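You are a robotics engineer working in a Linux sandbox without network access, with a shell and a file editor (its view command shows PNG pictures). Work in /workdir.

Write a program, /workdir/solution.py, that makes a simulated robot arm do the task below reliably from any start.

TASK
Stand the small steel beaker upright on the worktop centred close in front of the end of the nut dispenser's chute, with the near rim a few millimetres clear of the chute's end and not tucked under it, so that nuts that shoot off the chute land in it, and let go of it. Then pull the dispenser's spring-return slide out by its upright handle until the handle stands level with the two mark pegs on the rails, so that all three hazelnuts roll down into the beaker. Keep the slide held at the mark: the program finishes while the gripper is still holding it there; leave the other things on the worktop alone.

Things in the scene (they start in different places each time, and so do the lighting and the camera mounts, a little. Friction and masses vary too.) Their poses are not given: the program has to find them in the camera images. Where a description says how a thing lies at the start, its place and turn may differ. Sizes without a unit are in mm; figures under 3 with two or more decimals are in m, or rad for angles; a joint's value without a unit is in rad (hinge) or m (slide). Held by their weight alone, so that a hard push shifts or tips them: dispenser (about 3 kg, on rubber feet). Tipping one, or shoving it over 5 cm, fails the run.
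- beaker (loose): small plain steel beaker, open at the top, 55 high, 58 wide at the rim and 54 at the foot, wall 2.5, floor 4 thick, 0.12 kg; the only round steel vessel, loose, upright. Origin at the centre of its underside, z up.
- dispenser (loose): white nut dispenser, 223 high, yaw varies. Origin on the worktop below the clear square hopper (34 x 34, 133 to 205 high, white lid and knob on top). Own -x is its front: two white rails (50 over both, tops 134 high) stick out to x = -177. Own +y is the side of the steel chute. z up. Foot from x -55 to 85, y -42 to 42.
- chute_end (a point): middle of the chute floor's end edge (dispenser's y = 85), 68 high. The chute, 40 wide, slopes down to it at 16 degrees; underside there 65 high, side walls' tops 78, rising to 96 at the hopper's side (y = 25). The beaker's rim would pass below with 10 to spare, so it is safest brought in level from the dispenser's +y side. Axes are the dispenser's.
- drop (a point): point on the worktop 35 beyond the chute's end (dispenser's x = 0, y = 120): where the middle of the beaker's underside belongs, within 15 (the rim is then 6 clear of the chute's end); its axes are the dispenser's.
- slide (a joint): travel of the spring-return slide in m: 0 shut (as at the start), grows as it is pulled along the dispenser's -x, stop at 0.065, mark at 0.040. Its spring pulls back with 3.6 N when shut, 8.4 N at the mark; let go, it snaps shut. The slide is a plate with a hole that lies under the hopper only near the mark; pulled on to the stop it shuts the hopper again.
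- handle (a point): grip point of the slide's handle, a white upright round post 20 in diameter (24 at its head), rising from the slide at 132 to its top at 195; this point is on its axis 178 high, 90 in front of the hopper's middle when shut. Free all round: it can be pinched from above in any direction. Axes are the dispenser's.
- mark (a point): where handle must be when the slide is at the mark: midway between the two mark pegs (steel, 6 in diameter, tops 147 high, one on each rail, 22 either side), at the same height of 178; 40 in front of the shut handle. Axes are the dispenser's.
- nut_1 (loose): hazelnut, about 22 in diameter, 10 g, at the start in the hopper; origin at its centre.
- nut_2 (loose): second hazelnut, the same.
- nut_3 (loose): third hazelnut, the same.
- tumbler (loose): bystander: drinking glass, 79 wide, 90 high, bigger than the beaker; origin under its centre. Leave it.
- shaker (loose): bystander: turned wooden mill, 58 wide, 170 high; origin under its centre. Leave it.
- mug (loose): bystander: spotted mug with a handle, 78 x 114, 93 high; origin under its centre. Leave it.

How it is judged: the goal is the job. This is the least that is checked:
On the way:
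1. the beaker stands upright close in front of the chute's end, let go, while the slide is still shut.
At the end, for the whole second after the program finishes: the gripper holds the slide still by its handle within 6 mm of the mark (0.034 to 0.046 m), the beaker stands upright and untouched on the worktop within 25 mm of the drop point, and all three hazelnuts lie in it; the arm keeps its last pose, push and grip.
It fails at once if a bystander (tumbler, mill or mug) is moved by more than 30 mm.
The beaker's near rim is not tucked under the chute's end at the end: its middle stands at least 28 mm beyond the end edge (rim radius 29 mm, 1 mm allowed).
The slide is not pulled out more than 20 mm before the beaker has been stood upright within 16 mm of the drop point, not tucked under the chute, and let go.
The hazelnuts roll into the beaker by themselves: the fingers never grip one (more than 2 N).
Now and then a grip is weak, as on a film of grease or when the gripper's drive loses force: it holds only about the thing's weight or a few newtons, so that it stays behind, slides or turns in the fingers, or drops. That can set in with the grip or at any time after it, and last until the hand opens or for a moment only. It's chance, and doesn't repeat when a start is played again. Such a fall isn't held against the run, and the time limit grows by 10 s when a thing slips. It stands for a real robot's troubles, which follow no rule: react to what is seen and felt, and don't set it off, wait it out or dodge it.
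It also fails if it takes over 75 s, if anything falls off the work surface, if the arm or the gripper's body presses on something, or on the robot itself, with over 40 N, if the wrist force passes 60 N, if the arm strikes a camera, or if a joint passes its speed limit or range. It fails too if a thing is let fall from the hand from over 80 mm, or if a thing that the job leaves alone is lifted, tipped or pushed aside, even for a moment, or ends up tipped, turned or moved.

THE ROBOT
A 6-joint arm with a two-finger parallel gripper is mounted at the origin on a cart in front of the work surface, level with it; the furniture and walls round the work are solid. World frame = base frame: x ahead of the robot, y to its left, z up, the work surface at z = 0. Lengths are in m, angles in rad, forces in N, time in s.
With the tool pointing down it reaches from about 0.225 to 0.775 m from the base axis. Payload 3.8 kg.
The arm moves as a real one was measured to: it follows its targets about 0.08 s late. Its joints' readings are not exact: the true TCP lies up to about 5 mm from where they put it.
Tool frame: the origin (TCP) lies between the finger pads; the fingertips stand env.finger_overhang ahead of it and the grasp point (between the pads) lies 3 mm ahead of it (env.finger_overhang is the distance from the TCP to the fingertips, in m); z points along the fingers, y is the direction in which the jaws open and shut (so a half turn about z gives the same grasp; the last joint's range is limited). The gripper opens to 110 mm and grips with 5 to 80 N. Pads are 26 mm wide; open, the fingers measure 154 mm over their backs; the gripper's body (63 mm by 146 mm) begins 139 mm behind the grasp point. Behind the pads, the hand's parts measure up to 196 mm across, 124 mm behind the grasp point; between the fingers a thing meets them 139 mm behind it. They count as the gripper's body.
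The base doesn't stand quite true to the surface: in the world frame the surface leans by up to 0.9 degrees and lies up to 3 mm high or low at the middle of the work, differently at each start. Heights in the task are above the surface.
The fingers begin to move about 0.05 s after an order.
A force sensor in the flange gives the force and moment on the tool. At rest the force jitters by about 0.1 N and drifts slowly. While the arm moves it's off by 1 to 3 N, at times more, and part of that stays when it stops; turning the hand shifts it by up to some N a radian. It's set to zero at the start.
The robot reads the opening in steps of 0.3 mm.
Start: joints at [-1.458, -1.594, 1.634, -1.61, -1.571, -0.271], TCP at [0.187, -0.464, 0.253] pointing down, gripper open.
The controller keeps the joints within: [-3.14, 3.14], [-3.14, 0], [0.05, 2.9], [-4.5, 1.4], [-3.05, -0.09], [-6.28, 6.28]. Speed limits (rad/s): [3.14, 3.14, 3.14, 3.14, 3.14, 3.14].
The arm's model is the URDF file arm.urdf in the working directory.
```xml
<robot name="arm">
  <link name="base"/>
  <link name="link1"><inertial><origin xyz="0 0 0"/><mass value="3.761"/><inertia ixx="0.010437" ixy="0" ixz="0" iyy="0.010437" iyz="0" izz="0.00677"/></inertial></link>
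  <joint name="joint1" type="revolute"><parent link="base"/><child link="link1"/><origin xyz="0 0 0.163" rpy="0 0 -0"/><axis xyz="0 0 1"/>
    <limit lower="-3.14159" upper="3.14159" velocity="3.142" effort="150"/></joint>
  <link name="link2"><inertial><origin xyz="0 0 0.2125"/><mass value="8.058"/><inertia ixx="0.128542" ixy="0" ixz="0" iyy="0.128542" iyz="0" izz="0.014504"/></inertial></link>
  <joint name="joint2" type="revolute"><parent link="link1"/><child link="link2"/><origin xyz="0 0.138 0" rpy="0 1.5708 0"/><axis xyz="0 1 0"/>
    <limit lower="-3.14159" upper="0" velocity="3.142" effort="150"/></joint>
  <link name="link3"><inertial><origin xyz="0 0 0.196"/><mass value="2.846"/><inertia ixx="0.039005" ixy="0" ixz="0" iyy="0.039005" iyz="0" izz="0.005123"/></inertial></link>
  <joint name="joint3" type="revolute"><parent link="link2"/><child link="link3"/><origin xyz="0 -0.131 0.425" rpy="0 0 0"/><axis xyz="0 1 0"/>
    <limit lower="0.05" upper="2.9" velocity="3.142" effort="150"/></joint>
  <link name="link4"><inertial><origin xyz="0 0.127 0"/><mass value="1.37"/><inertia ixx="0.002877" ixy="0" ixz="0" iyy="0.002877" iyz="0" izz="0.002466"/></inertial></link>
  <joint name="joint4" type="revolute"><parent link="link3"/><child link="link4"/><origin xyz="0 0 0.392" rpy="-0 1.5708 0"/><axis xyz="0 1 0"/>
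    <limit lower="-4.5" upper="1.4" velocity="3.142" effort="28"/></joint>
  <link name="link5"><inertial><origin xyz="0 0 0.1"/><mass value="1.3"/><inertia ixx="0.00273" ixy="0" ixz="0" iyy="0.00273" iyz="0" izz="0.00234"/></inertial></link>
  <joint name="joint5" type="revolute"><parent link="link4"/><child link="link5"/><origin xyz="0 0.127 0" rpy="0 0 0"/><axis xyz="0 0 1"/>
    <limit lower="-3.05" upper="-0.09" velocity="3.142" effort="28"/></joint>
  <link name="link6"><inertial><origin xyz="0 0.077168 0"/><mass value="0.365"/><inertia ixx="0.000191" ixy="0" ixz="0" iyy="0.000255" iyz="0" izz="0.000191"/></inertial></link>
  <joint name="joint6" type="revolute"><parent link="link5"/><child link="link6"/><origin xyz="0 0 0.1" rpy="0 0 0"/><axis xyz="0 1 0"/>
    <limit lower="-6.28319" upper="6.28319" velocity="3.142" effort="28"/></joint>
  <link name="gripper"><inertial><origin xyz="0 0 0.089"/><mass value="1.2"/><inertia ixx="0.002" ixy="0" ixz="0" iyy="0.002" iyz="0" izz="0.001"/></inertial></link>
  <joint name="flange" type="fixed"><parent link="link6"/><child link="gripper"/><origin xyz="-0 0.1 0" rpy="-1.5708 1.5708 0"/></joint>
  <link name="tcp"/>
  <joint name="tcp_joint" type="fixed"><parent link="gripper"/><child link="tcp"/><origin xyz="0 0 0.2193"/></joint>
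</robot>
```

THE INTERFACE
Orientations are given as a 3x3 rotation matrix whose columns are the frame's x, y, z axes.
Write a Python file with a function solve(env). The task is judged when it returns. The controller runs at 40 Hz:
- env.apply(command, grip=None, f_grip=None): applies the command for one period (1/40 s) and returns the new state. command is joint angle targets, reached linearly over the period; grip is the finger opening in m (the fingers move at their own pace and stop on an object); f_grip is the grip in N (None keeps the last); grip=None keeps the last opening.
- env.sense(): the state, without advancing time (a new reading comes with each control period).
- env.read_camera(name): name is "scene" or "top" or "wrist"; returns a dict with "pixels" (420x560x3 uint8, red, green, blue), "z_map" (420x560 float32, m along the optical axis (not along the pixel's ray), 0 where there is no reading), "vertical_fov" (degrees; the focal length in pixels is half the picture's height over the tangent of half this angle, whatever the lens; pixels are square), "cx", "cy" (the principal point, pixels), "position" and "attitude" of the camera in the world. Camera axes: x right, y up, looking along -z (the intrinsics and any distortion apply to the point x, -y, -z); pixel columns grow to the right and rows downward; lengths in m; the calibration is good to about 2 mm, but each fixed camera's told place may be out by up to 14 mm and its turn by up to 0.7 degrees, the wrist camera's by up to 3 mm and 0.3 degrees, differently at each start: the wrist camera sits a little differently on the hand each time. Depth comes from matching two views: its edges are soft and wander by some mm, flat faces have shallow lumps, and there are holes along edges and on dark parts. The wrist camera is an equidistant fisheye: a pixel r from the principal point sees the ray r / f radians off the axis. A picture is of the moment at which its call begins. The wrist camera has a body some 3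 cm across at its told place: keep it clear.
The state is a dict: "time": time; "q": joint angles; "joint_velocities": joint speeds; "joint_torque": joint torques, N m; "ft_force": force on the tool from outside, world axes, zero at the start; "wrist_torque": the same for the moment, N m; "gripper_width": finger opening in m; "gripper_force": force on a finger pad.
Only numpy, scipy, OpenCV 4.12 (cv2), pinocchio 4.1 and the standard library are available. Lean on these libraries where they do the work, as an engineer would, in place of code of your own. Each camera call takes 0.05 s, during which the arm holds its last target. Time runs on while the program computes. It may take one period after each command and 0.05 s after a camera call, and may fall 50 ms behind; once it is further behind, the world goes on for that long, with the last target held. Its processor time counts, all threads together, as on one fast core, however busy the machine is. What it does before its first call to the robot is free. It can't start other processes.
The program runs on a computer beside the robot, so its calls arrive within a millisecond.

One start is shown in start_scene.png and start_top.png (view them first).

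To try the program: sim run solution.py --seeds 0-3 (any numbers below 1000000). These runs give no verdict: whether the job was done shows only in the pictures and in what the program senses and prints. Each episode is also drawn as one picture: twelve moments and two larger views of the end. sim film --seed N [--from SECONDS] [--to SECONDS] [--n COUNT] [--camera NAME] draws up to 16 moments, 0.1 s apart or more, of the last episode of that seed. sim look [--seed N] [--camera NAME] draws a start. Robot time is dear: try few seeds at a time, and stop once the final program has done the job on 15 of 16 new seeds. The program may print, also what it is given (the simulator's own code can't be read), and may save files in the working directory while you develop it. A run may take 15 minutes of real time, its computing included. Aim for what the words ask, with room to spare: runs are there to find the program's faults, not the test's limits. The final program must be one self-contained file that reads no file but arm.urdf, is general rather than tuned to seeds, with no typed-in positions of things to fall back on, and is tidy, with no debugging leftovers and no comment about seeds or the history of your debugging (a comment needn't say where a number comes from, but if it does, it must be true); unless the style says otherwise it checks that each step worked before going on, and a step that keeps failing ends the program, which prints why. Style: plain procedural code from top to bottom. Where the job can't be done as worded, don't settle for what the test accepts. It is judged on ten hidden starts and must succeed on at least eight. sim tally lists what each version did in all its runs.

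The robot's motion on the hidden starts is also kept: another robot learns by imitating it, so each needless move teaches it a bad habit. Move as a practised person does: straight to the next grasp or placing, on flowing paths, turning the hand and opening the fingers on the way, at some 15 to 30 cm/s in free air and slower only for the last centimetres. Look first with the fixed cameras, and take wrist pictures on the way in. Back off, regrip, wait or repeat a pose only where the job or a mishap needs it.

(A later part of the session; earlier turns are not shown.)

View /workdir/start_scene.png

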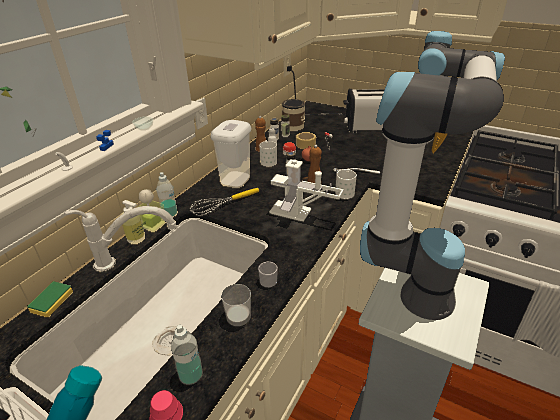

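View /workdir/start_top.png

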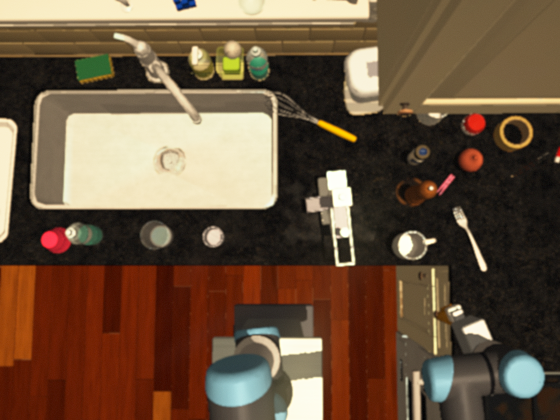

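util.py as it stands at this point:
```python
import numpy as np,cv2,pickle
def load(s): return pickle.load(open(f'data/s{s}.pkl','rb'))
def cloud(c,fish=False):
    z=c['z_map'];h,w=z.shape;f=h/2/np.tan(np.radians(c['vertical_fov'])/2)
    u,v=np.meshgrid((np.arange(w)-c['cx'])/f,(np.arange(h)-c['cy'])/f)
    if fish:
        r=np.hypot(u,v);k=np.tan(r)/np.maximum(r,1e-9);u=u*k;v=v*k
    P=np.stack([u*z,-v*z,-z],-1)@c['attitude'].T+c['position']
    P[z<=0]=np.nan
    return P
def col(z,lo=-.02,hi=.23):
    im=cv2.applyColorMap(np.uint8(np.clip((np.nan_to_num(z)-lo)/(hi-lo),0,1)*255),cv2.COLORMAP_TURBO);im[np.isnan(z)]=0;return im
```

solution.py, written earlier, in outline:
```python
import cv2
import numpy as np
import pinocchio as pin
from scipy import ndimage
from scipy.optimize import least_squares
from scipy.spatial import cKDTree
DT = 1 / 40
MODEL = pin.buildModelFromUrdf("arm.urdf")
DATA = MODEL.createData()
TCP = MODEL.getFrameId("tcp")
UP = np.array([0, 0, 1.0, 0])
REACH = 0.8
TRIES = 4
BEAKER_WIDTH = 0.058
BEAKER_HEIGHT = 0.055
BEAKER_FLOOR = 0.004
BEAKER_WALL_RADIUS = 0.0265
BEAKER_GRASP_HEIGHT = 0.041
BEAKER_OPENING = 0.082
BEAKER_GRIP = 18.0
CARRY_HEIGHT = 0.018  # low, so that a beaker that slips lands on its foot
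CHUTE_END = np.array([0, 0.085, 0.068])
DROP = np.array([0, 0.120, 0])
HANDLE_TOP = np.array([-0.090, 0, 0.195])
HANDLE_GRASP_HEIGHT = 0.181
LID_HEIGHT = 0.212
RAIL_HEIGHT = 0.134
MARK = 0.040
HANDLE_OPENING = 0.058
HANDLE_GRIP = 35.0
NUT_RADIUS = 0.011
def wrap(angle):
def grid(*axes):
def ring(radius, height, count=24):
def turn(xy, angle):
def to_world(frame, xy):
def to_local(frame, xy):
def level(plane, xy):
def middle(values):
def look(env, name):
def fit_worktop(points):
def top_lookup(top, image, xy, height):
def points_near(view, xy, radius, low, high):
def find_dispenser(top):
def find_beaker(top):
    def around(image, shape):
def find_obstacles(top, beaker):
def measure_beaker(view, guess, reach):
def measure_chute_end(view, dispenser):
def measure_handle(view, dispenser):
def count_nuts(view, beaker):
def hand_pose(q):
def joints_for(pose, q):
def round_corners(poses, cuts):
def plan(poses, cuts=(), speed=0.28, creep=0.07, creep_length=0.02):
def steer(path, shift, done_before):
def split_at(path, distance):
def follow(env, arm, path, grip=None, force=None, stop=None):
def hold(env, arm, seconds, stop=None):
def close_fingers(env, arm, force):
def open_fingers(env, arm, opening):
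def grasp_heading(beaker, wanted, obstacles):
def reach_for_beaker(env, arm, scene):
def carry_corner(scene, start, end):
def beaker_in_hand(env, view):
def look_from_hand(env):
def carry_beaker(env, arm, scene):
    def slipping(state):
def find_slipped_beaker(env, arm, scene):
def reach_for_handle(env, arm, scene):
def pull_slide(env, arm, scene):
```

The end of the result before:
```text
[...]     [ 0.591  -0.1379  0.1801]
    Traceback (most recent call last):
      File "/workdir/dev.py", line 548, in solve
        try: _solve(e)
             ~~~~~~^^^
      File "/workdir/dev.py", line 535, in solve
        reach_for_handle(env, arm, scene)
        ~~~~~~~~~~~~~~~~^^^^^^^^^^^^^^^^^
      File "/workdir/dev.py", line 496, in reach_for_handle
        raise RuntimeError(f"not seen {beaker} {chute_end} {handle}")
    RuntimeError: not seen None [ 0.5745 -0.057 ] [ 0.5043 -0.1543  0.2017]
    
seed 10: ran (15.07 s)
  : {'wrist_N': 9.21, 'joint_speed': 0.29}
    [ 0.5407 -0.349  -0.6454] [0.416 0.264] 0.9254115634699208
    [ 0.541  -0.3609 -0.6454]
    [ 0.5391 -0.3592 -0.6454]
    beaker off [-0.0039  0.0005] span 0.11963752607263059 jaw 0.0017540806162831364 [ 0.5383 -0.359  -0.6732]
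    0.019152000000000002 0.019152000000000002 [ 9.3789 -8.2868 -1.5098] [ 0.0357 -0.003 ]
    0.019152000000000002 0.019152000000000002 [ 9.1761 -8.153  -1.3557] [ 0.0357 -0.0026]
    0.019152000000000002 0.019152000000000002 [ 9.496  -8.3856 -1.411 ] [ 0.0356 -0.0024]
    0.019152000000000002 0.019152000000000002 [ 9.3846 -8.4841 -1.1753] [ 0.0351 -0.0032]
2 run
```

```bash
cd /workdir; cat > show.py <<'E'
import sys
from util import *
ims=[]
for s in sys.argv[1:]:
    d=pickle.load(open(f'data/r{s}.pkl','rb'));w=[p for p in d['pics'] if p[0]=='wrist']
    for n,st,c in w:
        im=c['pixels'][60:390,110:470,::-1].copy();cv2.putText(im,f"{s} t={st['time']:.2f}",(5,15),0,.5,(0,255,255),1);ims.append(im)
while len(ims)%5: ims.append(ims[0]*0)
cv2.imwrite('a.png',np.vstack([np.hstack(ims[i:i+5]) for i in range(0,len(ims),5)]))
E
cat > lg.py <<'E'
import sys,pickle
from solution import *
d=pickle.load(open(f'data/r{sys.argv[1]}.pkl','rb'));a,b,st=float(sys.argv[2]),float(sys.argv[3]),int(sys.argv[4])
np.set_printoptions(precision=4,suppress=True,linewidth=200)
prev=None
for i,(q,g,f,s) in enumerate(d['log']):
    p=hand_pose(s['q']);v=0 if prev is None else np.linalg.norm(p[:3]-prev[0][:3])/(s['time']-prev[1]);prev=p,s['time']
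    if a<=s['time']<=b and i%st==0: print(f"{s['time']:.3f}",p,f"v={v:.2f}",g,f"w={s['gripper_width']*1e3:.1f} f={s['gripper_force']:.1f}",s['ft_force'].round(1))
E
python show.py 0 10; python lg.py 10 3.5 14 3
```

View /workdir/a.png

```text
3.500 [0.416  0.2521 0.0768 0.9254] v=0.15 None w=82.1 f=0.0 [ 3.4 -3.3 -1.2]
3.575 [0.416  0.2521 0.0678 0.9254] v=0.10 None w=82.1 f=0.0 [ 3.7 -3.  -1.2]
3.650 [0.4161 0.2521 0.0615 0.9254] v=0.08 None w=82.1 f=0.0 [ 4.5 -3.7  0.1]
3.725 [0.4162 0.2522 0.0563 0.9254] v=0.07 None w=82.1 f=0.0 [ 3.9 -3.7  1.1]
3.800 [0.4162 0.2521 0.0515 0.9254] v=0.06 None w=82.1 f=0.0 [ 3.8 -4.   1.1]
3.875 [0.4162 0.2521 0.0484 0.9254] v=0.03 None w=82.1 f=0.0 [ 3.  -3.5  0.2]
3.950 [0.4161 0.2521 0.0471 0.9254] v=0.01 0.0 w=82.1 f=0.0 [ 4.3 -3.1 -0.2]
4.025 [0.4162 0.2521 0.0469 0.9254] v=0.00 0.0 w=65.0 f=0.0 [ 3.7 -3.4  0.3]
4.100 [0.4163 0.2522 0.047  0.9254] v=0.00 0.0 w=55.4 f=18.0 [ 4.  -3.4  0.2]
4.175 [0.4163 0.2522 0.047  0.9254] v=0.00 None w=55.4 f=18.0 [ 4.3 -3.1 -0.4]
4.250 [0.4161 0.2521 0.0475 0.9254] v=0.01 None w=55.4 f=18.0 [ 3.6 -3.  -1.6]
4.325 [0.416  0.2521 0.05   0.9254] v=0.05 None w=55.4 f=18.0 [ 3.1 -2.9 -1.7]
4.400 [0.4162 0.2516 0.0556 0.9254] v=0.09 None w=55.4 f=18.0 [ 3.2 -2.8 -1.3]
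4.475 [0.4175 0.2484 0.0617 0.9258] v=0.10 None w=55.4 f=18.0 [ 3.2 -2.3 -0.3]
4.600 [0.4203 0.2398 0.0647 0.9257] v=0.09 None w=55.4 f=18.0 [ 3.7 -2.4 -1.4]
4.675 [0.4236 0.2293 0.0645 0.9261] v=0.17 None w=55.4 f=18.0 [ 2.7 -2.6 -1.6]
4.750 [0.4282 0.2151 0.0642 0.926 ] v=0.21 None w=55.4 f=18.0 [ 3.3 -2.8 -1.3]
4.825 [0.4332 0.1996 0.0639 0.9257] v=0.22 None w=55.4 f=18.0 [ 4.9 -2.9 -0.2]
4.900 [0.4383 0.1839 0.0637 0.9255] v=0.22 None w=55.4 f=18.0 [ 2.3 -2.  -1.1]
4.975 [0.4433 0.1681 0.0634 0.9254] v=0.22 None w=55.4 f=18.0 [ 3.4 -2.2 -1.5]
5.050 [0.4484 0.1524 0.0631 0.9254] v=0.22 None w=55.4 f=18.0 [ 3.3 -4.1 -1.4]
5.125 [0.4534 0.1367 0.0628 0.9254] v=0.22 None w=55.4 f=18.0 [ 2.2 -3.3 -2.4]
5.200 [0.4585 0.121  0.0625 0.9254] v=0.22 None w=55.4 f=18.0 [ 2.1 -2.4 -1.6]
5.275 [0.4635 0.1053 0.0622 0.9254] v=0.22 None w=55.4 f=18.0 [ 4.  -3.6 -1.5]
5.350 [0.4686 0.0896 0.062  0.9254] v=0.22 None w=55.4 f=18.0 [ 4.  -3.5 -1.6]
5.425 [0.4736 0.0739 0.0616 0.9254] v=0.22 None w=55.4 f=18.0 [ 3.6 -3.8 -3.2]
5.500 [0.4788 0.0583 0.0614 0.9254] v=0.22 None w=55.4 f=18.0 [ 4.3 -2.8 -1.7]
5.575 [0.4843 0.0427 0.0611 0.9254] v=0.22 None w=55.4 f=18.0 [ 3.2 -2.3 -0.7]
5.650 [0.4901 0.0273 0.0608 0.9254] v=0.22 None w=55.4 f=18.0 [ 3.6 -2.8 -1.1]
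5.725 [0.4962 0.012  0.0605 0.9254] v=0.22 None w=55.4 f=18.0 [ 4.1 -3.6 -1.4]
5.800 [ 0.5026 -0.0032  0.0603  0.9254] v=0.22 None w=55.4 f=18.0 [ 3.  -3.5 -2.1]
5.875 [ 0.5094 -0.0183  0.06    0.9254] v=0.22 None w=55.4 f=18.0 [ 3.3 -2.1 -1.4]
5.950 [ 0.5164 -0.0332  0.0597  0.9254] v=0.22 None w=55.4 f=18.0 [ 3.6 -2.8 -1.7]
6.025 [ 0.5238 -0.048   0.0594  0.9254] v=0.22 None w=55.4 f=18.0 [ 3.5 -2.1 -1.3]
6.100 [ 0.5314 -0.0626  0.0591  0.9254] v=0.22 None w=55.4 f=18.0 [ 1.5 -4.1 -0.5]
6.175 [ 0.5394 -0.077   0.0589  0.9253] v=0.22 None w=55.4 f=18.0 [ 2.9 -4.8 -1.4]
6.250 [ 0.5474 -0.0914  0.0586  0.9254] v=0.22 None w=55.4 f=18.0 [ 4.4 -3.8 -1.5]
6.325 [ 0.5555 -0.1058  0.0583  0.9254] v=0.22 None w=55.4 f=18.0 [ 4.2 -3.3 -2.3]
6.400 [ 0.5635 -0.1202  0.058   0.9254] v=0.22 None w=55.4 f=18.0 [ 3.3 -3.2 -1.3]
6.475 [ 0.5716 -0.1346  0.0577  0.9254] v=0.22 None w=55.4 f=18.0 [ 3.3 -4.2 -0.6]
6.550 [ 0.5797 -0.149   0.0574  0.9254] v=0.22 None w=55.4 f=18.0 [ 2.3 -3.3 -1.8]
6.625 [ 0.5877 -0.1634  0.0571  0.9254] v=0.22 None w=55.4 f=18.0 [ 4.  -2.4 -1.8]
6.700 [ 0.5958 -0.1778  0.0569  0.9254] v=0.22 None w=55.4 f=18.0 [ 4.8 -4.2 -0.5]
6.775 [ 0.6038 -0.1922  0.0566  0.9254] v=0.22 None w=55.4 f=18.0 [ 3.  -3.9 -0.9]
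6.850 [ 0.6119 -0.2065  0.0563  0.9254] v=0.22 None w=55.4 f=18.0 [ 3.  -3.3  0. ]
6.925 [ 0.6193 -0.2198  0.056   0.9252] v=0.19 None w=55.4 f=18.0 [ 4.1 -4.1 -0.4]
7.050 [ 0.6264 -0.2349  0.0551  0.9248] v=0.11 None w=55.4 f=18.0 [ 4.3 -4.4 -1.2]
7.125 [ 0.6272 -0.239   0.0541  0.9253] v=0.07 None w=55.4 f=18.0 [ 4.5 -3.4 -0.8]
7.200 [ 0.6267 -0.2437  0.0528  0.9254] v=0.06 None w=55.4 f=18.0 [ 4.1 -3.5 -2.1]
7.275 [ 0.6252 -0.2476  0.0516  0.9254] v=0.06 None w=55.4 f=18.0 [ 3.5 -4.3 -0.7]
7.350 [ 0.623  -0.251   0.0503  0.9254] v=0.06 None w=55.4 f=18.0 [ 3.3 -3.3 -0.2]
7.425 [ 0.6205 -0.2541  0.0489  0.9254] v=0.06 None w=55.4 f=18.0 [ 3.3 -3.5 -0.8]
7.500 [ 0.6179 -0.2573  0.0476  0.9254] v=0.06 None w=55.4 f=18.0 [ 3.4 -3.  -0.3]
7.575 [ 0.6153 -0.2607  0.0466  0.9254] v=0.06 None w=55.4 f=18.0 [ 2.5 -3.5 -1.6]
7.650 [ 0.6131 -0.2638  0.0453  0.9253] v=0.05 None w=55.4 f=18.0 [ 3.2 -3.9 -0.6]
7.725 [ 0.6121 -0.265   0.0431  0.9251] v=0.03 None w=55.4 f=18.0 [ 3.4 -4.1 -1.2]
7.800 [ 0.6122 -0.2652  0.0425  0.9253] v=0.01 None w=55.4 f=18.0 [ 2.8 -2.2  6.5]
7.875 [ 0.6123 -0.2652  0.0424  0.9254] v=0.00 0.082 w=58.5 f=0.1 [ 4.1 -3.7  0.8]
7.950 [ 0.6121 -0.2651  0.042   0.9254] v=0.00 0.082 w=75.9 f=0.0 [ 3.6 -3.1  0.1]
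8.025 [ 0.6121 -0.2651  0.042   0.9254] v=0.00 None w=80.7 f=0.0 [ 3.6 -3.4  0.1]
8.100 [ 0.612  -0.2651  0.0424  0.9254] v=0.01 None w=81.7 f=0.0 [ 3.6 -3.1 -0.4]
8.175 [ 0.6119 -0.265   0.0449  0.9254] v=0.05 None w=82.1 f=0.0 [ 3.4 -2.7 -0.7]
8.250 [ 0.6119 -0.265   0.051   0.9254] v=0.10 None w=82.1 f=0.0 [ 2.2 -3.1 -0.6]
8.325 [ 0.6119 -0.265   0.0611  0.9254] v=0.15 None w=82.1 f=0.0 [ 2.6 -3.4 -0.3]
8.400 [ 0.6119 -0.265   0.0751  0.9254] v=0.20 None w=82.1 f=0.0 [ 2.4 -2.6 -1. ]
8.475 [ 0.6119 -0.265   0.093   0.9254] v=0.25 0.058 w=82.1 f=0.0 [ 4.7 -3.8 -0.1]
8.550 [ 0.6101 -0.2646  0.1128  0.9254] v=0.27 0.058 w=66.7 f=0.0 [ 5.  -4.  -0.6]
8.625 [ 0.604  -0.2628  0.1315  0.9255] v=0.26 0.058 w=59.9 f=0.0 [ 4.7 -3.7  2.2]
8.700 [ 0.5929 -0.2595  0.1474  0.9255] v=0.27 0.058 w=58.5 f=0.0 [ 3.7 -3.7  1.3]
8.775 [ 0.5778 -0.255   0.1605  0.9255] v=0.28 0.058 w=58.1 f=0.0 [ 3.7 -3.9 -1.8]
8.850 [ 0.5613 -0.25    0.1721  0.9255] v=0.27 0.058 w=58.1 f=0.0 [ 1.9 -2.4 -1.1]
8.925 [ 0.5459 -0.2457  0.1827  0.9255] v=0.24 0.058 w=58.1 f=0.0 [ 2.4 -1.4 -0.2]
9.000 [ 0.5321 -0.2442  0.1907  0.9258] v=0.20 0.058 w=58.1 f=0.0 [ 2.6 -1.1  0.7]
9.075 [ 0.5195 -0.247   0.195   0.9259] v=0.18 0.058 w=58.1 f=0.0 [ 3.3 -2.3  0.7]
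9.200 [ 0.5031 -0.2585  0.1953  0.925 ] v=0.15 None w=58.1 f=0.0 [ 2.4 -4.  -1.1]
9.275 [ 0.4978 -0.2649  0.1937  0.9256] v=0.14 None w=58.1 f=0.0 [ 3.3 -3.2 -0.8]
9.350 [ 0.4922 -0.2731  0.1911  0.9254] v=0.13 None w=58.1 f=0.0 [ 3.2 -4.6 -1.3]
9.425 [ 0.4887 -0.279   0.1892  0.9251] v=0.08 None w=58.1 f=0.0 [ 2.7 -4.6  0.1]
9.500 [ 0.4866 -0.2831  0.1879  0.9251] v=0.06 None w=58.1 f=0.0 [ 3.7 -4.3 -0.3]
9.575 [ 0.4841 -0.287   0.1867  0.9254] v=0.07 None w=58.1 f=0.0 [ 3.7 -3.1 -0.9]
9.650 [ 0.4811 -0.291   0.1855  0.9254] v=0.07 None w=58.1 f=0.0 [ 3.1 -2.2 -0.3]
9.725 [ 0.4781 -0.295   0.1843  0.9254] v=0.07 None w=58.1 f=0.0 [ 3.9 -3.4  0.5]
9.800 [ 0.4751 -0.2989  0.1832  0.9254] v=0.06 None w=58.1 f=0.0 [ 2.6 -4.6  0.2]
9.875 [ 0.4731 -0.3016  0.1824  0.9252] v=0.04 None w=58.1 f=0.0 [ 2.4 -3.7  0.3]
9.950 [ 0.4723 -0.3026  0.1821  0.9251] v=0.01 0.0 w=58.1 f=0.0 [ 3.  -3.2  0.2]
10.025 [ 0.4722 -0.3028  0.182   0.9253] v=0.00 0.0 w=41.0 f=0.0 [ 3.2 -3.3  0.2]
10.100 [ 0.4724 -0.3028  0.1821  0.9253] v=0.01 0.0 w=19.2 f=34.7 [ 5.  -4.6 -1.8]
10.175 [ 0.4724 -0.3029  0.1821  0.9254] v=0.00 None w=19.2 f=34.7 [ 5.7 -5.2 -1.7]
10.250 [ 0.4723 -0.3028  0.1821  0.9254] v=0.00 None w=19.2 f=34.7 [ 6.8 -6.7 -1.9]
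10.325 [ 0.471  -0.3018  0.182   0.9254] v=0.03 None w=19.2 f=34.7 [ 7.8 -6.5 -2.1]
10.400 [ 0.4678 -0.2992  0.182   0.9254] v=0.07 None w=19.2 f=34.7 [ 9.  -6.6 -2.2]
10.475 [ 0.4633 -0.2957  0.1821  0.9254] v=0.08 None w=19.2 f=34.7 [ 8.5 -8.1 -3.2]
10.550 [ 0.4587 -0.292   0.1821  0.9254] v=0.08 None w=19.2 f=34.7 [ 8.9 -8.3 -3.4]
10.625 [ 0.4541 -0.2884  0.1822  0.9254] v=0.08 None w=19.2 f=34.6 [ 9.3 -8.4 -3.4]
10.700 [ 0.4503 -0.2853  0.1822  0.9253] v=0.06 None w=19.2 f=34.6 [ 8.7 -8.2 -4. ]
10.775 [ 0.4472 -0.2828  0.1822  0.9253] v=0.05 None w=19.2 f=34.7 [ 9.4 -8.9 -2.7]
10.850 [ 0.4445 -0.2807  0.1822  0.9253] v=0.04 None w=19.2 f=34.6 [ 9.3 -9.2 -4. ]
10.925 [ 0.4431 -0.2795  0.1822  0.9253] v=0.02 None w=19.2 f=34.7 [ 9.1 -8.6 -4. ]
11.000 [ 0.4427 -0.2793  0.1823  0.9253] v=0.00 None w=19.2 f=35.1 [ 8.8 -8.  -0.6]
11.075 [ 0.4427 -0.2792  0.1824  0.9253] v=0.00 None w=19.2 f=35.4 [ 8.6 -8.2  0.2]
11.150 [ 0.4427 -0.2792  0.1824  0.9253] v=0.00 None w=19.2 f=35.4 [ 9.1 -8.3 -0.6]
11.225 [ 0.4427 -0.2792  0.1823  0.9253] v=0.00 None w=19.2 f=35.3 [ 8.9 -8.4 -1.2]
11.300 [ 0.4427 -0.2792  0.1824  0.9253] v=0.00 None w=19.2 f=35.3 [ 9.2 -8.5 -1.3]
11.425 [ 0.4427 -0.2792  0.1824  0.9253] v=0.00 None w=19.2 f=35.3 [ 9.1 -8.4 -1.2]
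11.500 [ 0.4427 -0.2792  0.1823  0.9253] v=0.00 None w=19.2 f=35.3 [ 9.  -8.6 -1.1]
11.575 [ 0.4427 -0.2792  0.1823  0.9253] v=0.00 None w=19.2 f=35.3 [ 9.3 -8.  -1.3]
11.650 [ 0.4427 -0.2792  0.1823  0.9253] v=0.00 None w=19.2 f=35.3 [ 9.2 -8.7 -1.2]
11.725 [ 0.4427 -0.2792  0.1823  0.9253] v=0.00 None w=19.2 f=35.3 [ 9.3 -8.4 -1.2]
11.850 [ 0.4427 -0.2792  0.1824  0.9253] v=0.00 None w=19.2 f=35.3 [ 9.  -8.6 -1.2]
11.925 [ 0.4427 -0.2792  0.1824  0.9253] v=0.00 None w=19.2 f=35.3 [ 9.2 -8.2 -1.2]
12.000 [ 0.4427 -0.2792  0.1824  0.9253] v=0.00 None w=19.2 f=35.3 [ 9.1 -8.6 -1. ]
12.075 [ 0.4427 -0.2792  0.1823  0.9253] v=0.00 None w=19.2 f=35.3 [ 9.2 -8.1 -1.4]
12.150 [ 0.4427 -0.2792  0.1823  0.9253] v=0.00 None w=19.2 f=35.3 [ 9.3 -8.3 -1.2]
12.225 [ 0.4427 -0.2792  0.1824  0.9253] v=0.00 None w=19.2 f=35.3 [ 9.4 -8.5 -1.4]
12.350 [ 0.4427 -0.2792  0.1824  0.9253] v=0.00 None w=19.2 f=35.3 [ 9.5 -8.3 -1.3]
12.425 [ 0.4427 -0.2792  0.1823  0.9253] v=0.00 None w=19.2 f=35.3 [ 9.1 -8.2 -1.1]
12.500 [ 0.4427 -0.2792  0.1824  0.9253] v=0.00 None w=19.2 f=35.3 [ 9.3 -8.2 -0.9]
12.575 [ 0.4427 -0.2792  0.1824  0.9253] v=0.00 None w=19.2 f=35.3 [ 9.3 -8.4 -1. ]
12.650 [ 0.4427 -0.2792  0.1823  0.9253] v=0.00 None w=19.2 f=35.3 [ 9.2 -8.3 -1.5]
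12.775 [ 0.4427 -0.2792  0.1823  0.9254] v=0.00 None w=19.2 f=35.3 [ 9.3 -8.4 -1.3]
12.850 [ 0.4427 -0.2792  0.1823  0.9253] v=0.00 None w=19.2 f=35.3 [ 9.3 -8.5 -1. ]
12.925 [ 0.4427 -0.2792  0.1824  0.9253] v=0.00 None w=19.2 f=35.3 [ 9.1 -8.5 -1.1]
13.000 [ 0.4427 -0.2792  0.1823  0.9253] v=0.00 None w=19.2 f=35.3 [ 9.1 -8.4 -1.3]
13.075 [ 0.4427 -0.2792  0.1823  0.9253] v=0.00 None w=19.2 f=35.3 [ 9.4 -8.2 -1.4]
13.150 [ 0.4427 -0.2792  0.1824  0.9253] v=0.00 None w=19.2 f=35.3 [ 9.2 -8.2 -1.1]
13.225 [ 0.4427 -0.2792  0.1824  0.9253] v=0.00 None w=19.2 f=35.3 [ 9.2 -8.4 -1.3]
13.300 [ 0.4427 -0.2792  0.1823  0.9253] v=0.00 None w=19.2 f=35.3 [ 9.2 -8.3 -1. ]
13.375 [ 0.4427 -0.2792  0.1824  0.9253] v=0.00 None w=19.2 f=35.3 [ 9.2 -8.2 -1.2]
13.450 [ 0.4427 -0.2792  0.1823  0.9253] v=0.00 None w=19.2 f=35.3 [ 9.1 -8.4 -1.4]
13.525 [ 0.4427 -0.2792  0.1824  0.9253] v=0.00 None w=19.2 f=35.3 [ 9.2 -8.1 -1.3]
13.600 [ 0.4427 -0.2792  0.1823  0.9253] v=0.00 None w=19.2 f=35.3 [ 9.5 -8.5 -1. ]
13.675 [ 0.4427 -0.2792  0.1824  0.9253] v=0.00 None w=19.2 f=35.3 [ 8.9 -8.3 -1.1]
```

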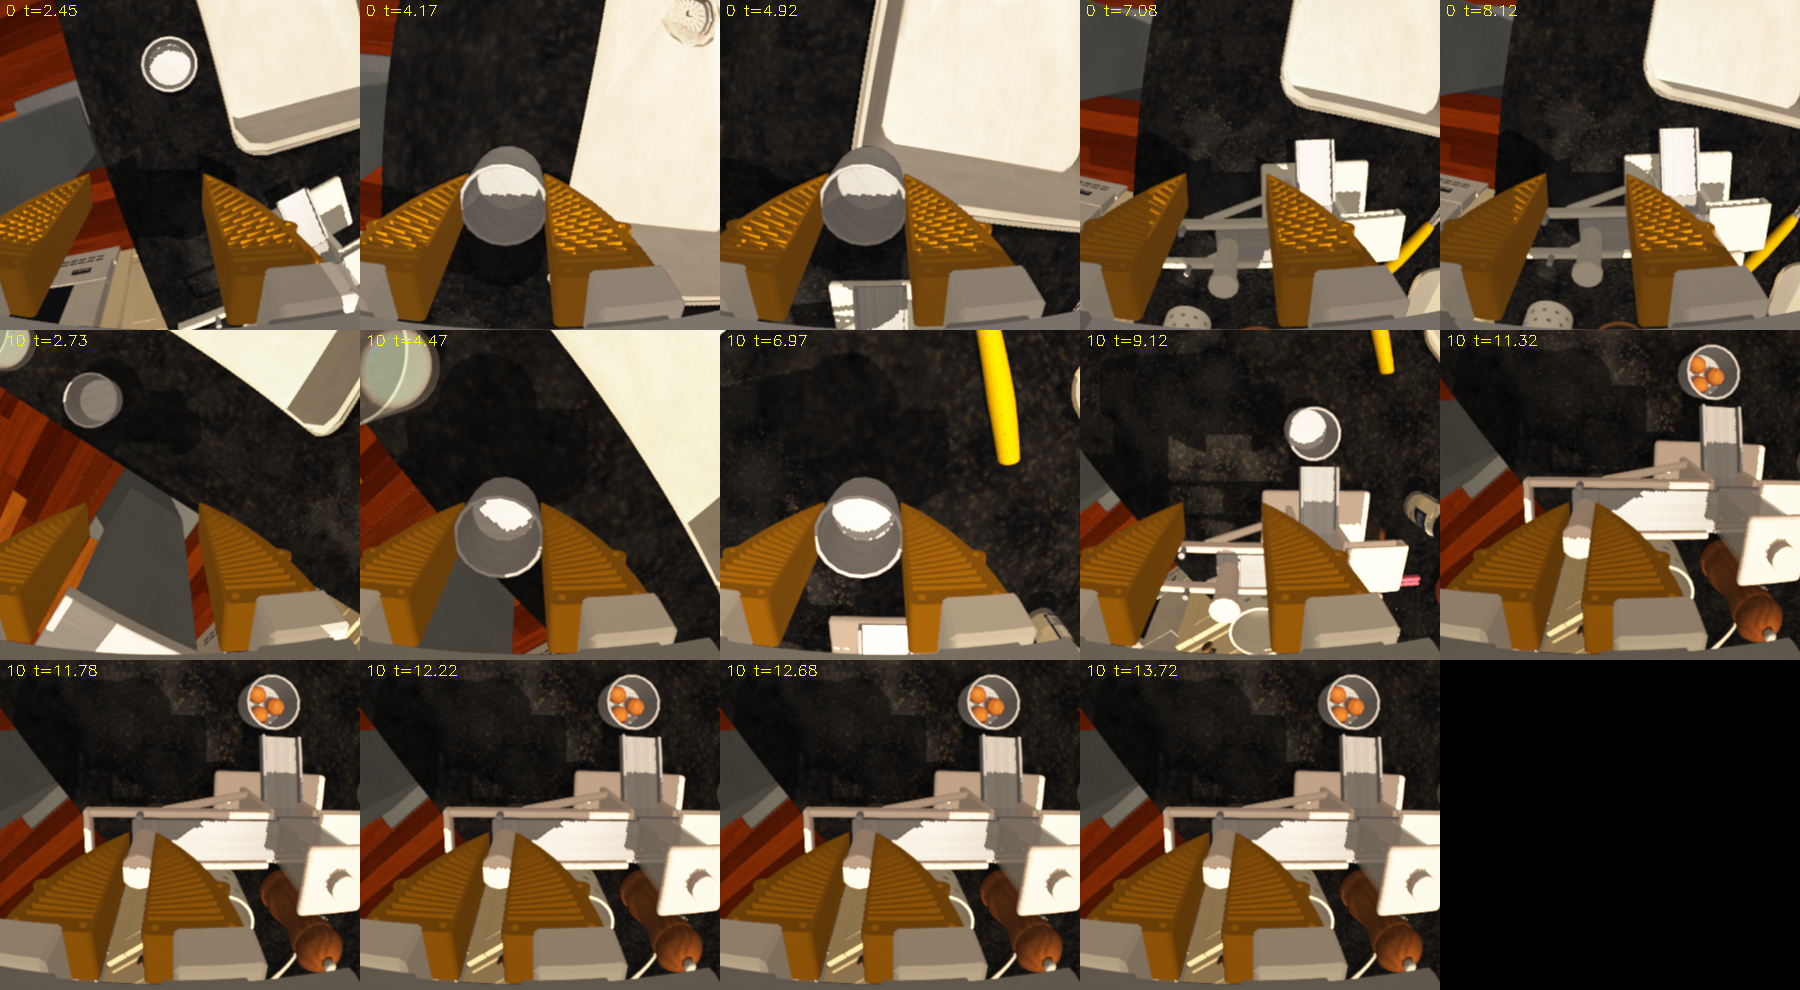

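```bash
cd /workdir; python lg.py 0 4.9 6.5 1; sim film --seed 0 --from 5 --to 6.5 --n 16 --camera wrist
```

```text
4.900 [0.5496 0.0112 0.0691 1.7504] v=0.16 None w=54.4 f=18.0 [ -4.7 -20.3  -1.6]
4.925 [0.553  0.0099 0.069  1.7504] v=0.15 None w=54.4 f=18.0 [ -4.7 -19.   -1.5]
5.000 [0.5599 0.0077 0.0687 1.7504] v=0.10 None w=54.4 f=18.0 [ -4.8 -19.7  -1.8]
5.025 [0.561  0.0073 0.0685 1.7506] v=0.05 None w=54.4 f=18.0 [ -6.4 -18.1  -1.7]
5.050 [0.5622 0.0066 0.0682 1.7508] v=0.05 None w=54.4 f=18.0 [ -6.1 -18.3  -1.5]
5.075 [0.5633 0.0058 0.0678 1.7509] v=0.06 None w=54.4 f=18.0 [ -5.5 -19.1  -2.2]
5.100 [0.5643 0.0047 0.0673 1.751 ] v=0.06 None w=54.4 f=18.0 [ -6.4 -18.5  -2.3]
5.125 [0.5652 0.0036 0.0667 1.751 ] v=0.06 None w=54.4 f=18.0 [ -6.8 -19.   -2.3]
5.150 [0.5658 0.0025 0.0661 1.751 ] v=0.06 None w=54.4 f=18.0 [ -7.  -19.2  -2.5]
5.175 [0.5663 0.0014 0.0654 1.751 ] v=0.06 None w=54.4 f=18.0 [ -6.3 -20.1  -1.9]
5.200 [0.5666 0.0002 0.0647 1.751 ] v=0.06 None w=54.4 f=18.0 [ -6.  -19.6  -2.3]
5.225 [ 0.5668 -0.0009  0.064   1.751 ] v=0.06 None w=54.4 f=18.0 [ -5.  -19.3  -1.4]
5.250 [ 0.5669 -0.0021  0.0633  1.751 ] v=0.06 None w=54.4 f=18.0 [ -5.9 -20.2  -1.5]
5.275 [ 0.567  -0.0033  0.0625  1.7509] v=0.06 None w=54.4 f=18.0 [ -5.8 -19.4  -1.9]
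5.300 [ 0.567  -0.0044  0.0618  1.7509] v=0.06 None w=54.4 f=18.0 [ -5.  -18.7  -2.4]
5.325 [ 0.5669 -0.0056  0.061   1.7509] v=0.06 None w=54.4 f=18.0 [ -5.8 -18.4  -3.1]
5.350 [ 0.5669 -0.0068  0.0603  1.7509] v=0.06 None w=54.4 f=18.0 [ -5.7 -18.2  -1.1]
5.375 [ 0.5668 -0.008   0.0595  1.7509] v=0.06 None w=54.4 f=18.0 [ -6.  -18.1  -1.6]
5.400 [ 0.5668 -0.0092  0.0587  1.7509] v=0.06 None w=54.4 f=18.0 [ -6.3 -18.   -2.8]
5.425 [ 0.5668 -0.0104  0.058   1.7509] v=0.06 None w=54.4 f=18.0 [ -6.2 -18.8  -2.1]
5.450 [ 0.5668 -0.0116  0.0573  1.7509] v=0.06 None w=54.4 f=18.0 [ -6.2 -18.9  -1.6]
5.475 [ 0.5669 -0.0129  0.0567  1.751 ] v=0.06 None w=54.4 f=18.0 [ -6.2 -18.6  -1.9]
5.500 [ 0.567  -0.0143  0.0562  1.751 ] v=0.06 None w=54.4 f=18.0 [ -6.6 -19.1  -2.4]
5.525 [ 0.5672 -0.0156  0.0558  1.751 ] v=0.06 None w=54.4 f=18.0 [ -6.  -19.2  -1.6]
5.550 [ 0.5674 -0.017   0.0554  1.751 ] v=0.06 None w=54.4 f=18.0 [ -5.9 -18.4  -0.9]
5.575 [ 0.5677 -0.0184  0.0551  1.7509] v=0.06 None w=54.4 f=18.0 [ -6.1 -18.9  -1.4]
5.600 [ 0.568  -0.0197  0.0546  1.7509] v=0.05 None w=54.4 f=18.0 [ -6.2 -19.4  -1. ]
5.625 [ 0.5682 -0.0206  0.054   1.7508] v=0.05 None w=54.4 f=18.0 [ -6.1 -19.2  -1.5]
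5.650 [ 0.5683 -0.0213  0.0532  1.7507] v=0.04 None w=54.4 f=18.0 [ -6.3 -19.4  -1.4]
5.675 [ 0.5683 -0.0216  0.0524  1.7506] v=0.03 None w=54.4 f=18.0 [ -5.1 -19.3  -1.7]
5.700 [ 0.5682 -0.0217  0.0517  1.7506] v=0.03 None w=54.4 f=18.0 [ -6.  -19.3  -2.4]
5.725 [ 0.5682 -0.0218  0.0512  1.7507] v=0.02 None w=54.4 f=18.0 [ -6.2 -18.1   3.1]
5.750 [ 0.5683 -0.0218  0.0511  1.7507] v=0.01 None w=54.4 f=18.0 [ -7.2 -18.    6. ]
5.775 [ 0.5684 -0.0218  0.0511  1.7508] v=0.00 None w=54.4 f=18.0 [ -7.2 -18.3   5.7]
5.800 [ 0.5685 -0.0218  0.0511  1.7508] v=0.00 0.082 w=54.4 f=18.0 [ -7.3 -18.1   4.7]
5.825 [ 0.5685 -0.0218  0.0511  1.7509] v=0.00 0.082 w=54.4 f=18.0 [ -7.3 -18.3   4.5]
5.850 [ 0.5685 -0.0218  0.0511  1.7509] v=0.00 0.082 w=57.5 f=0.0 [ -5.4 -18.8  -0.1]
5.875 [ 0.5685 -0.0218  0.0511  1.7509] v=0.00 0.082 w=63.3 f=0.0 [ -5.5 -19.1  -0.1]
5.900 [ 0.5684 -0.0218  0.051   1.7509] v=0.00 0.082 w=70.8 f=0.0 [ -5.6 -19.   -0.1]
5.925 [ 0.5684 -0.0218  0.051   1.7509] v=0.00 0.082 w=75.2 f=0.0 [ -5.3 -18.8  -0. ]
5.950 [ 0.5684 -0.0218  0.0509  1.7509] v=0.00 0.082 w=78.0 f=0.0 [ -5.3 -19.   -0.3]
5.975 [ 0.5684 -0.0218  0.0509  1.7509] v=0.00 None w=79.7 f=0.0 [ -5.6 -18.9  -0.1]
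6.000 [ 0.5684 -0.0218  0.0509  1.7509] v=0.00 None w=80.7 f=0.0 [ -5.1 -18.9  -0.1]
6.025 [ 0.5684 -0.0218  0.051   1.7509] v=0.00 None w=81.1 f=0.0 [ -5.4 -18.7  -0.3]
6.050 [ 0.5683 -0.0218  0.0511  1.7509] v=0.01 None w=81.4 f=0.0 [ -5.7 -19.   -0.4]
6.075 [ 0.5683 -0.0218  0.0514  1.7509] v=0.01 None w=81.7 f=0.0 [ -5.6 -18.6  -0.7]
6.100 [ 0.5683 -0.0218  0.0519  1.7509] v=0.02 None w=81.7 f=0.0 [ -5.5 -18.1  -1. ]
6.125 [ 0.5683 -0.0218  0.0528  1.7509] v=0.03 None w=81.7 f=0.0 [ -5.8 -18.6  -1.4]
6.150 [ 0.5682 -0.0218  0.054   1.7509] v=0.05 None w=82.1 f=0.0 [ -5.6 -18.6  -1.1]
6.175 [ 0.5682 -0.0218  0.0555  1.7509] v=0.06 None w=82.1 f=0.0 [ -6.1 -19.   -0.5]
6.200 [ 0.5682 -0.0218  0.0576  1.7509] v=0.08 None w=82.1 f=0.0 [ -5.6 -19.1  -1.1]
6.225 [ 0.5681 -0.0217  0.06    1.7509] v=0.10 None w=82.1 f=0.0 [ -6.6 -20.3  -1.6]
6.250 [ 0.5681 -0.0217  0.063   1.7509] v=0.12 None w=82.1 f=0.0 [ -6.8 -19.1  -1.4]
6.275 [ 0.5681 -0.0218  0.0663  1.7509] v=0.13 None w=82.1 f=0.0 [ -6.8 -18.7  -1.5]
6.300 [ 0.5682 -0.0217  0.0701  1.7509] v=0.15 None w=82.1 f=0.0 [ -7.1 -19.8  -1.3]
6.325 [ 0.5682 -0.0218  0.0744  1.7509] v=0.17 None w=82.1 f=0.0 [ -6.9 -19.5  -0.1]
6.350 [ 0.5682 -0.0218  0.0791  1.7509] v=0.19 None w=82.1 f=0.0 [ -6.3 -19.2  -0.5]
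6.375 [ 0.5682 -0.0218  0.0842  1.7509] v=0.20 None w=82.1 f=0.0 [ -5. -19.  -2.]
6.400 [ 0.5682 -0.0218  0.0897  1.7509] v=0.22 None w=82.1 f=0.0 [ -6.3 -18.9  -2.3]
6.425 [ 0.5682 -0.0218  0.0957  1.7509] v=0.24 0.058 w=82.1 f=0.0 [ -7.2 -18.8  -2.3]
6.450 [ 0.5682 -0.0218  0.102   1.7509] v=0.25 0.058 w=82.1 f=0.0 [ -5.7 -18.   -1.5]
6.475 [ 0.568  -0.022   0.1086  1.751 ] v=0.26 0.058 w=79.0 f=0.0 [ -6.  -18.1  -0.3]
6.500 [ 0.5676 -0.0223  0.1152  1.751 ] v=0.27 0.058 w=72.8 f=0.0 [ -6.8 -18.8  -1.1]
picture: /workdir/pics/part_0_0.png
```

View /workdir/pics/part_0_0.png

```bash
cd /workdir; python lg.py 0 0 4.9 4; ls pics
```

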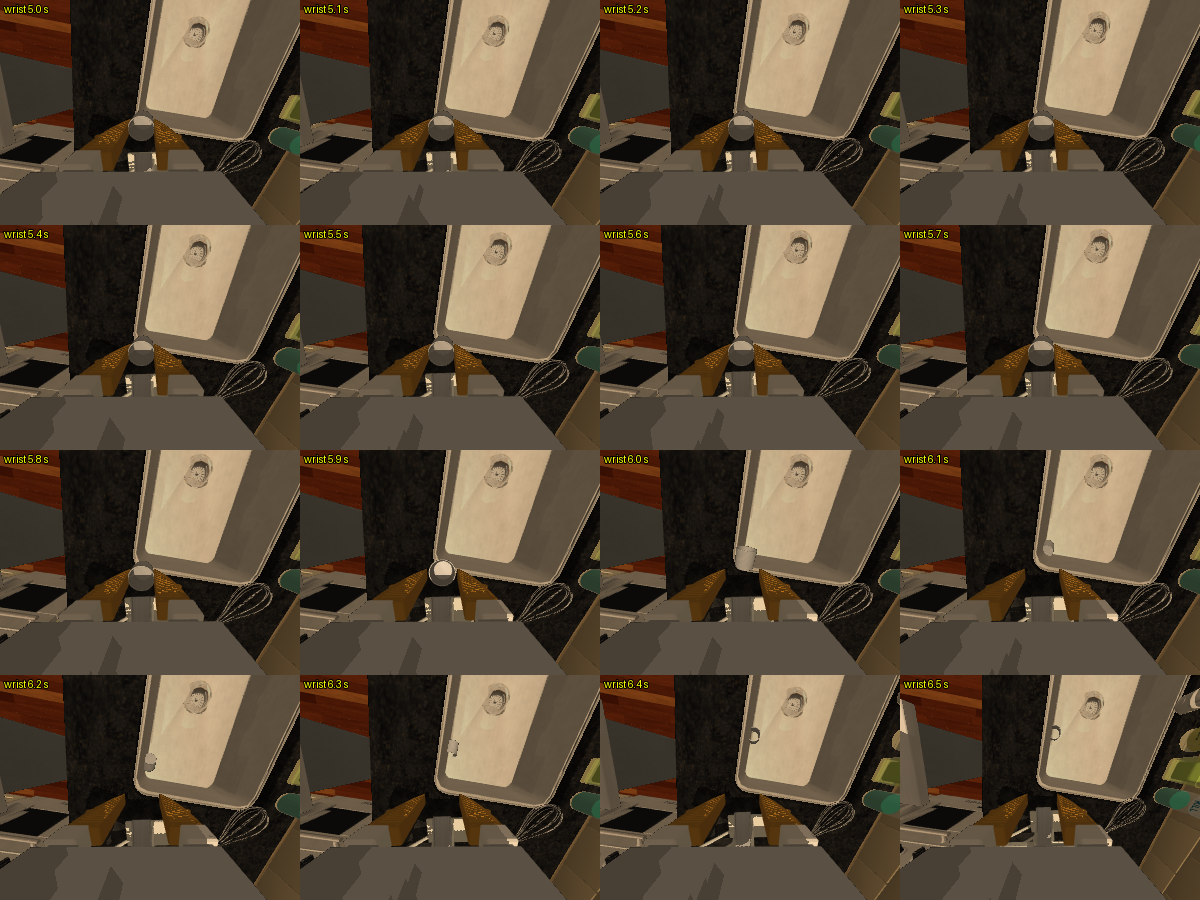

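```text
0.075 [ 0.1872 -0.4636  0.2531 -1.187 ] v=0.00 0.082 w=110.5 f=0.0 [-0.  -0.  -0.2]
0.175 [ 0.1875 -0.463   0.2531 -1.1836] v=0.01 0.082 w=94.1 f=0.0 [-0.6  0.2  0.4]
0.275 [ 0.1894 -0.4593  0.2531 -1.1649] v=0.06 0.082 w=83.4 f=0.0 [-0.8 -2.  -0.4]
0.375 [ 0.1941 -0.45    0.2533 -1.118 ] v=0.13 0.082 w=82.1 f=0.0 [-2.5  0.4  1.7]
0.475 [ 0.202  -0.4344  0.2536 -1.0402] v=0.20 0.082 w=82.1 f=0.0 [-1.  -1.3 -0.9]
0.575 [ 0.2127 -0.4132  0.2542 -0.9343] v=0.26 0.082 w=82.1 f=0.0 [-4.7  1.4 -2.3]
0.675 [ 0.2249 -0.3892  0.2548 -0.8146] v=0.27 0.082 w=82.1 f=0.0 [-6.4  0.7  0.2]
0.775 [ 0.2373 -0.3648  0.2554 -0.6928] v=0.27 0.082 w=82.1 f=0.0 [-7.4  0.1  1.1]
0.875 [ 0.2496 -0.3404  0.256  -0.5708] v=0.27 0.082 w=82.1 f=0.0 [-6.7 -0.8 -1.1]
0.975 [ 0.2619 -0.316   0.2565 -0.4489] v=0.27 0.082 w=82.1 f=0.0 [-9.1 -1.9 -0.7]
1.075 [ 0.2743 -0.2916  0.2571 -0.327 ] v=0.27 0.082 w=82.1 f=0.0 [-8.8 -0.5  0.1]
1.175 [ 0.2866 -0.2672  0.2576 -0.205 ] v=0.27 0.082 w=82.1 f=0.0 [-9.  -3.9 -0.2]
1.275 [ 0.2989 -0.2429  0.2582 -0.0831] v=0.27 0.082 w=82.1 f=0.0 [-11.   -3.9   0. ]
1.375 [ 0.3112 -0.2185  0.2588  0.0389] v=0.27 0.082 w=82.1 f=0.0 [-10.9  -3.   -2. ]
1.475 [ 0.3235 -0.1941  0.2593  0.1608] v=0.27 0.082 w=82.1 f=0.0 [-11.4  -5.4   0.1]
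1.575 [ 0.3359 -0.1697  0.2598  0.2828] v=0.27 0.082 w=82.1 f=0.0 [-12.5  -6.4  -0.2]
1.675 [ 0.3482 -0.1454  0.2598  0.4047] v=0.27 0.082 w=82.1 f=0.0 [-12.5  -9.    0. ]
1.775 [ 0.3605 -0.121   0.2583  0.5264] v=0.27 0.082 w=82.1 f=0.0 [-12.7  -7.7  -0.5]
1.875 [ 0.3727 -0.0968  0.2549  0.6474] v=0.27 0.082 w=82.1 f=0.0 [-11.5 -10.7   0.1]
1.975 [ 0.3848 -0.0729  0.2496  0.7671] v=0.27 0.082 w=82.1 f=0.0 [-11.8 -12.9   0.2]
2.075 [ 0.3967 -0.0493  0.2424  0.885 ] v=0.27 0.082 w=82.1 f=0.0 [-11.7 -13.   -0.2]
2.175 [ 0.4084 -0.0262  0.2334  1.0004] v=0.27 0.082 w=82.1 f=0.0 [-12.8 -13.7   0.1]
2.275 [ 0.4197 -0.0037  0.2227  1.113 ] v=0.27 0.082 w=82.1 f=0.0 [ -9.7 -13.9   0.9]
2.375 [0.4308 0.0183 0.2106 1.2231] v=0.27 0.082 w=82.1 f=0.0 [-11.6 -16.3  -0.1]
2.525 [0.4451 0.0475 0.1939 1.3671] v=0.21 None w=82.1 f=0.0 [-10.4 -16.3  -1.4]
2.625 [0.4529 0.0622 0.1864 1.445 ] v=0.23 None w=82.1 f=0.0 [ -8.4 -18.7  -0.1]
2.725 [0.4622 0.0815 0.1756 1.5476] v=0.24 None w=82.1 f=0.0 [ -6.5 -16.7  -1.6]
2.825 [0.4699 0.0979 0.161  1.6381] v=0.23 None w=82.1 f=0.0 [ -6.8 -17.1   1.3]
2.925 [0.4755 0.1097 0.1409 1.7041] v=0.25 None w=82.1 f=0.0 [ -4.1 -18.3   0.3]
3.025 [0.4785 0.1163 0.1161 1.7396] v=0.26 None w=82.1 f=0.0 [ -5.5 -19.7   1.3]
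3.125 [0.4792 0.1183 0.0939 1.7499] v=0.20 None w=82.1 f=0.0 [ -5.6 -18.6  -1.8]
3.225 [0.4792 0.1185 0.0783 1.7509] v=0.13 None w=82.1 f=0.0 [ -5.8 -20.   -0.3]
3.325 [0.4793 0.1184 0.0689 1.7509] v=0.08 None w=82.1 f=0.0 [ -5.2 -19.7  -0.7]
3.425 [0.4794 0.1184 0.0618 1.7509] v=0.07 None w=82.1 f=0.0 [ -6.3 -19.1   0. ]
3.525 [0.4794 0.1184 0.0558 1.7509] v=0.05 None w=82.1 f=0.0 [ -5.5 -18.4  -1.1]
3.625 [0.4793 0.1184 0.0527 1.7509] v=0.02 0.0 w=82.1 f=0.0 [ -6.1 -19.2  -1.4]
3.725 [0.4794 0.1184 0.0523 1.7509] v=0.00 0.0 w=65.0 f=0.0 [ -6.3 -19.1  -0.6]
3.825 [0.4794 0.1184 0.0523 1.7509] v=0.00 0.0 w=54.4 f=18.0 [ -6.2 -19.1  -0.9]
3.925 [0.4793 0.1184 0.0524 1.7509] v=0.01 None w=54.4 f=18.0 [ -6.1 -18.8  -2.8]
4.025 [0.4791 0.1184 0.0552 1.7509] v=0.05 None w=54.4 f=18.0 [ -6.2 -17.9  -3. ]
4.125 [0.4796 0.1173 0.0631 1.7511] v=0.09 None w=54.4 f=18.0 [ -6.  -19.   -2.1]
4.275 [0.4829 0.1084 0.0701 1.7509] v=0.05 None w=54.4 f=18.0 [ -6.  -16.7  -1.1]
4.375 [0.4869 0.0962 0.0701 1.7516] v=0.17 None w=54.4 f=18.0 [ -7.3 -16.4  -1.7]
4.475 [0.4939 0.0772 0.0699 1.7513] v=0.21 None w=54.4 f=18.0 [ -5.7 -17.3  -2.8]
4.575 [0.5032 0.0574 0.0698 1.751 ] v=0.22 None w=54.4 f=18.0 [ -6.3 -18.5  -2.8]
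4.675 [0.515  0.0389 0.0696 1.7508] v=0.22 None w=54.4 f=18.0 [ -6.5 -20.1  -2. ]
4.775 [0.5298 0.0232 0.0694 1.7506] v=0.21 None w=54.4 f=18.0 [ -7.2 -20.9  -1.5]
4.875 [0.5459 0.0128 0.0691 1.7504] v=0.18 None w=54.4 f=18.0 [ -5.5 -20.6  -2.2]
film_16_0.png
film_16_10.png
film_18_0.png
film_18_10.png
part_0_0.png
```

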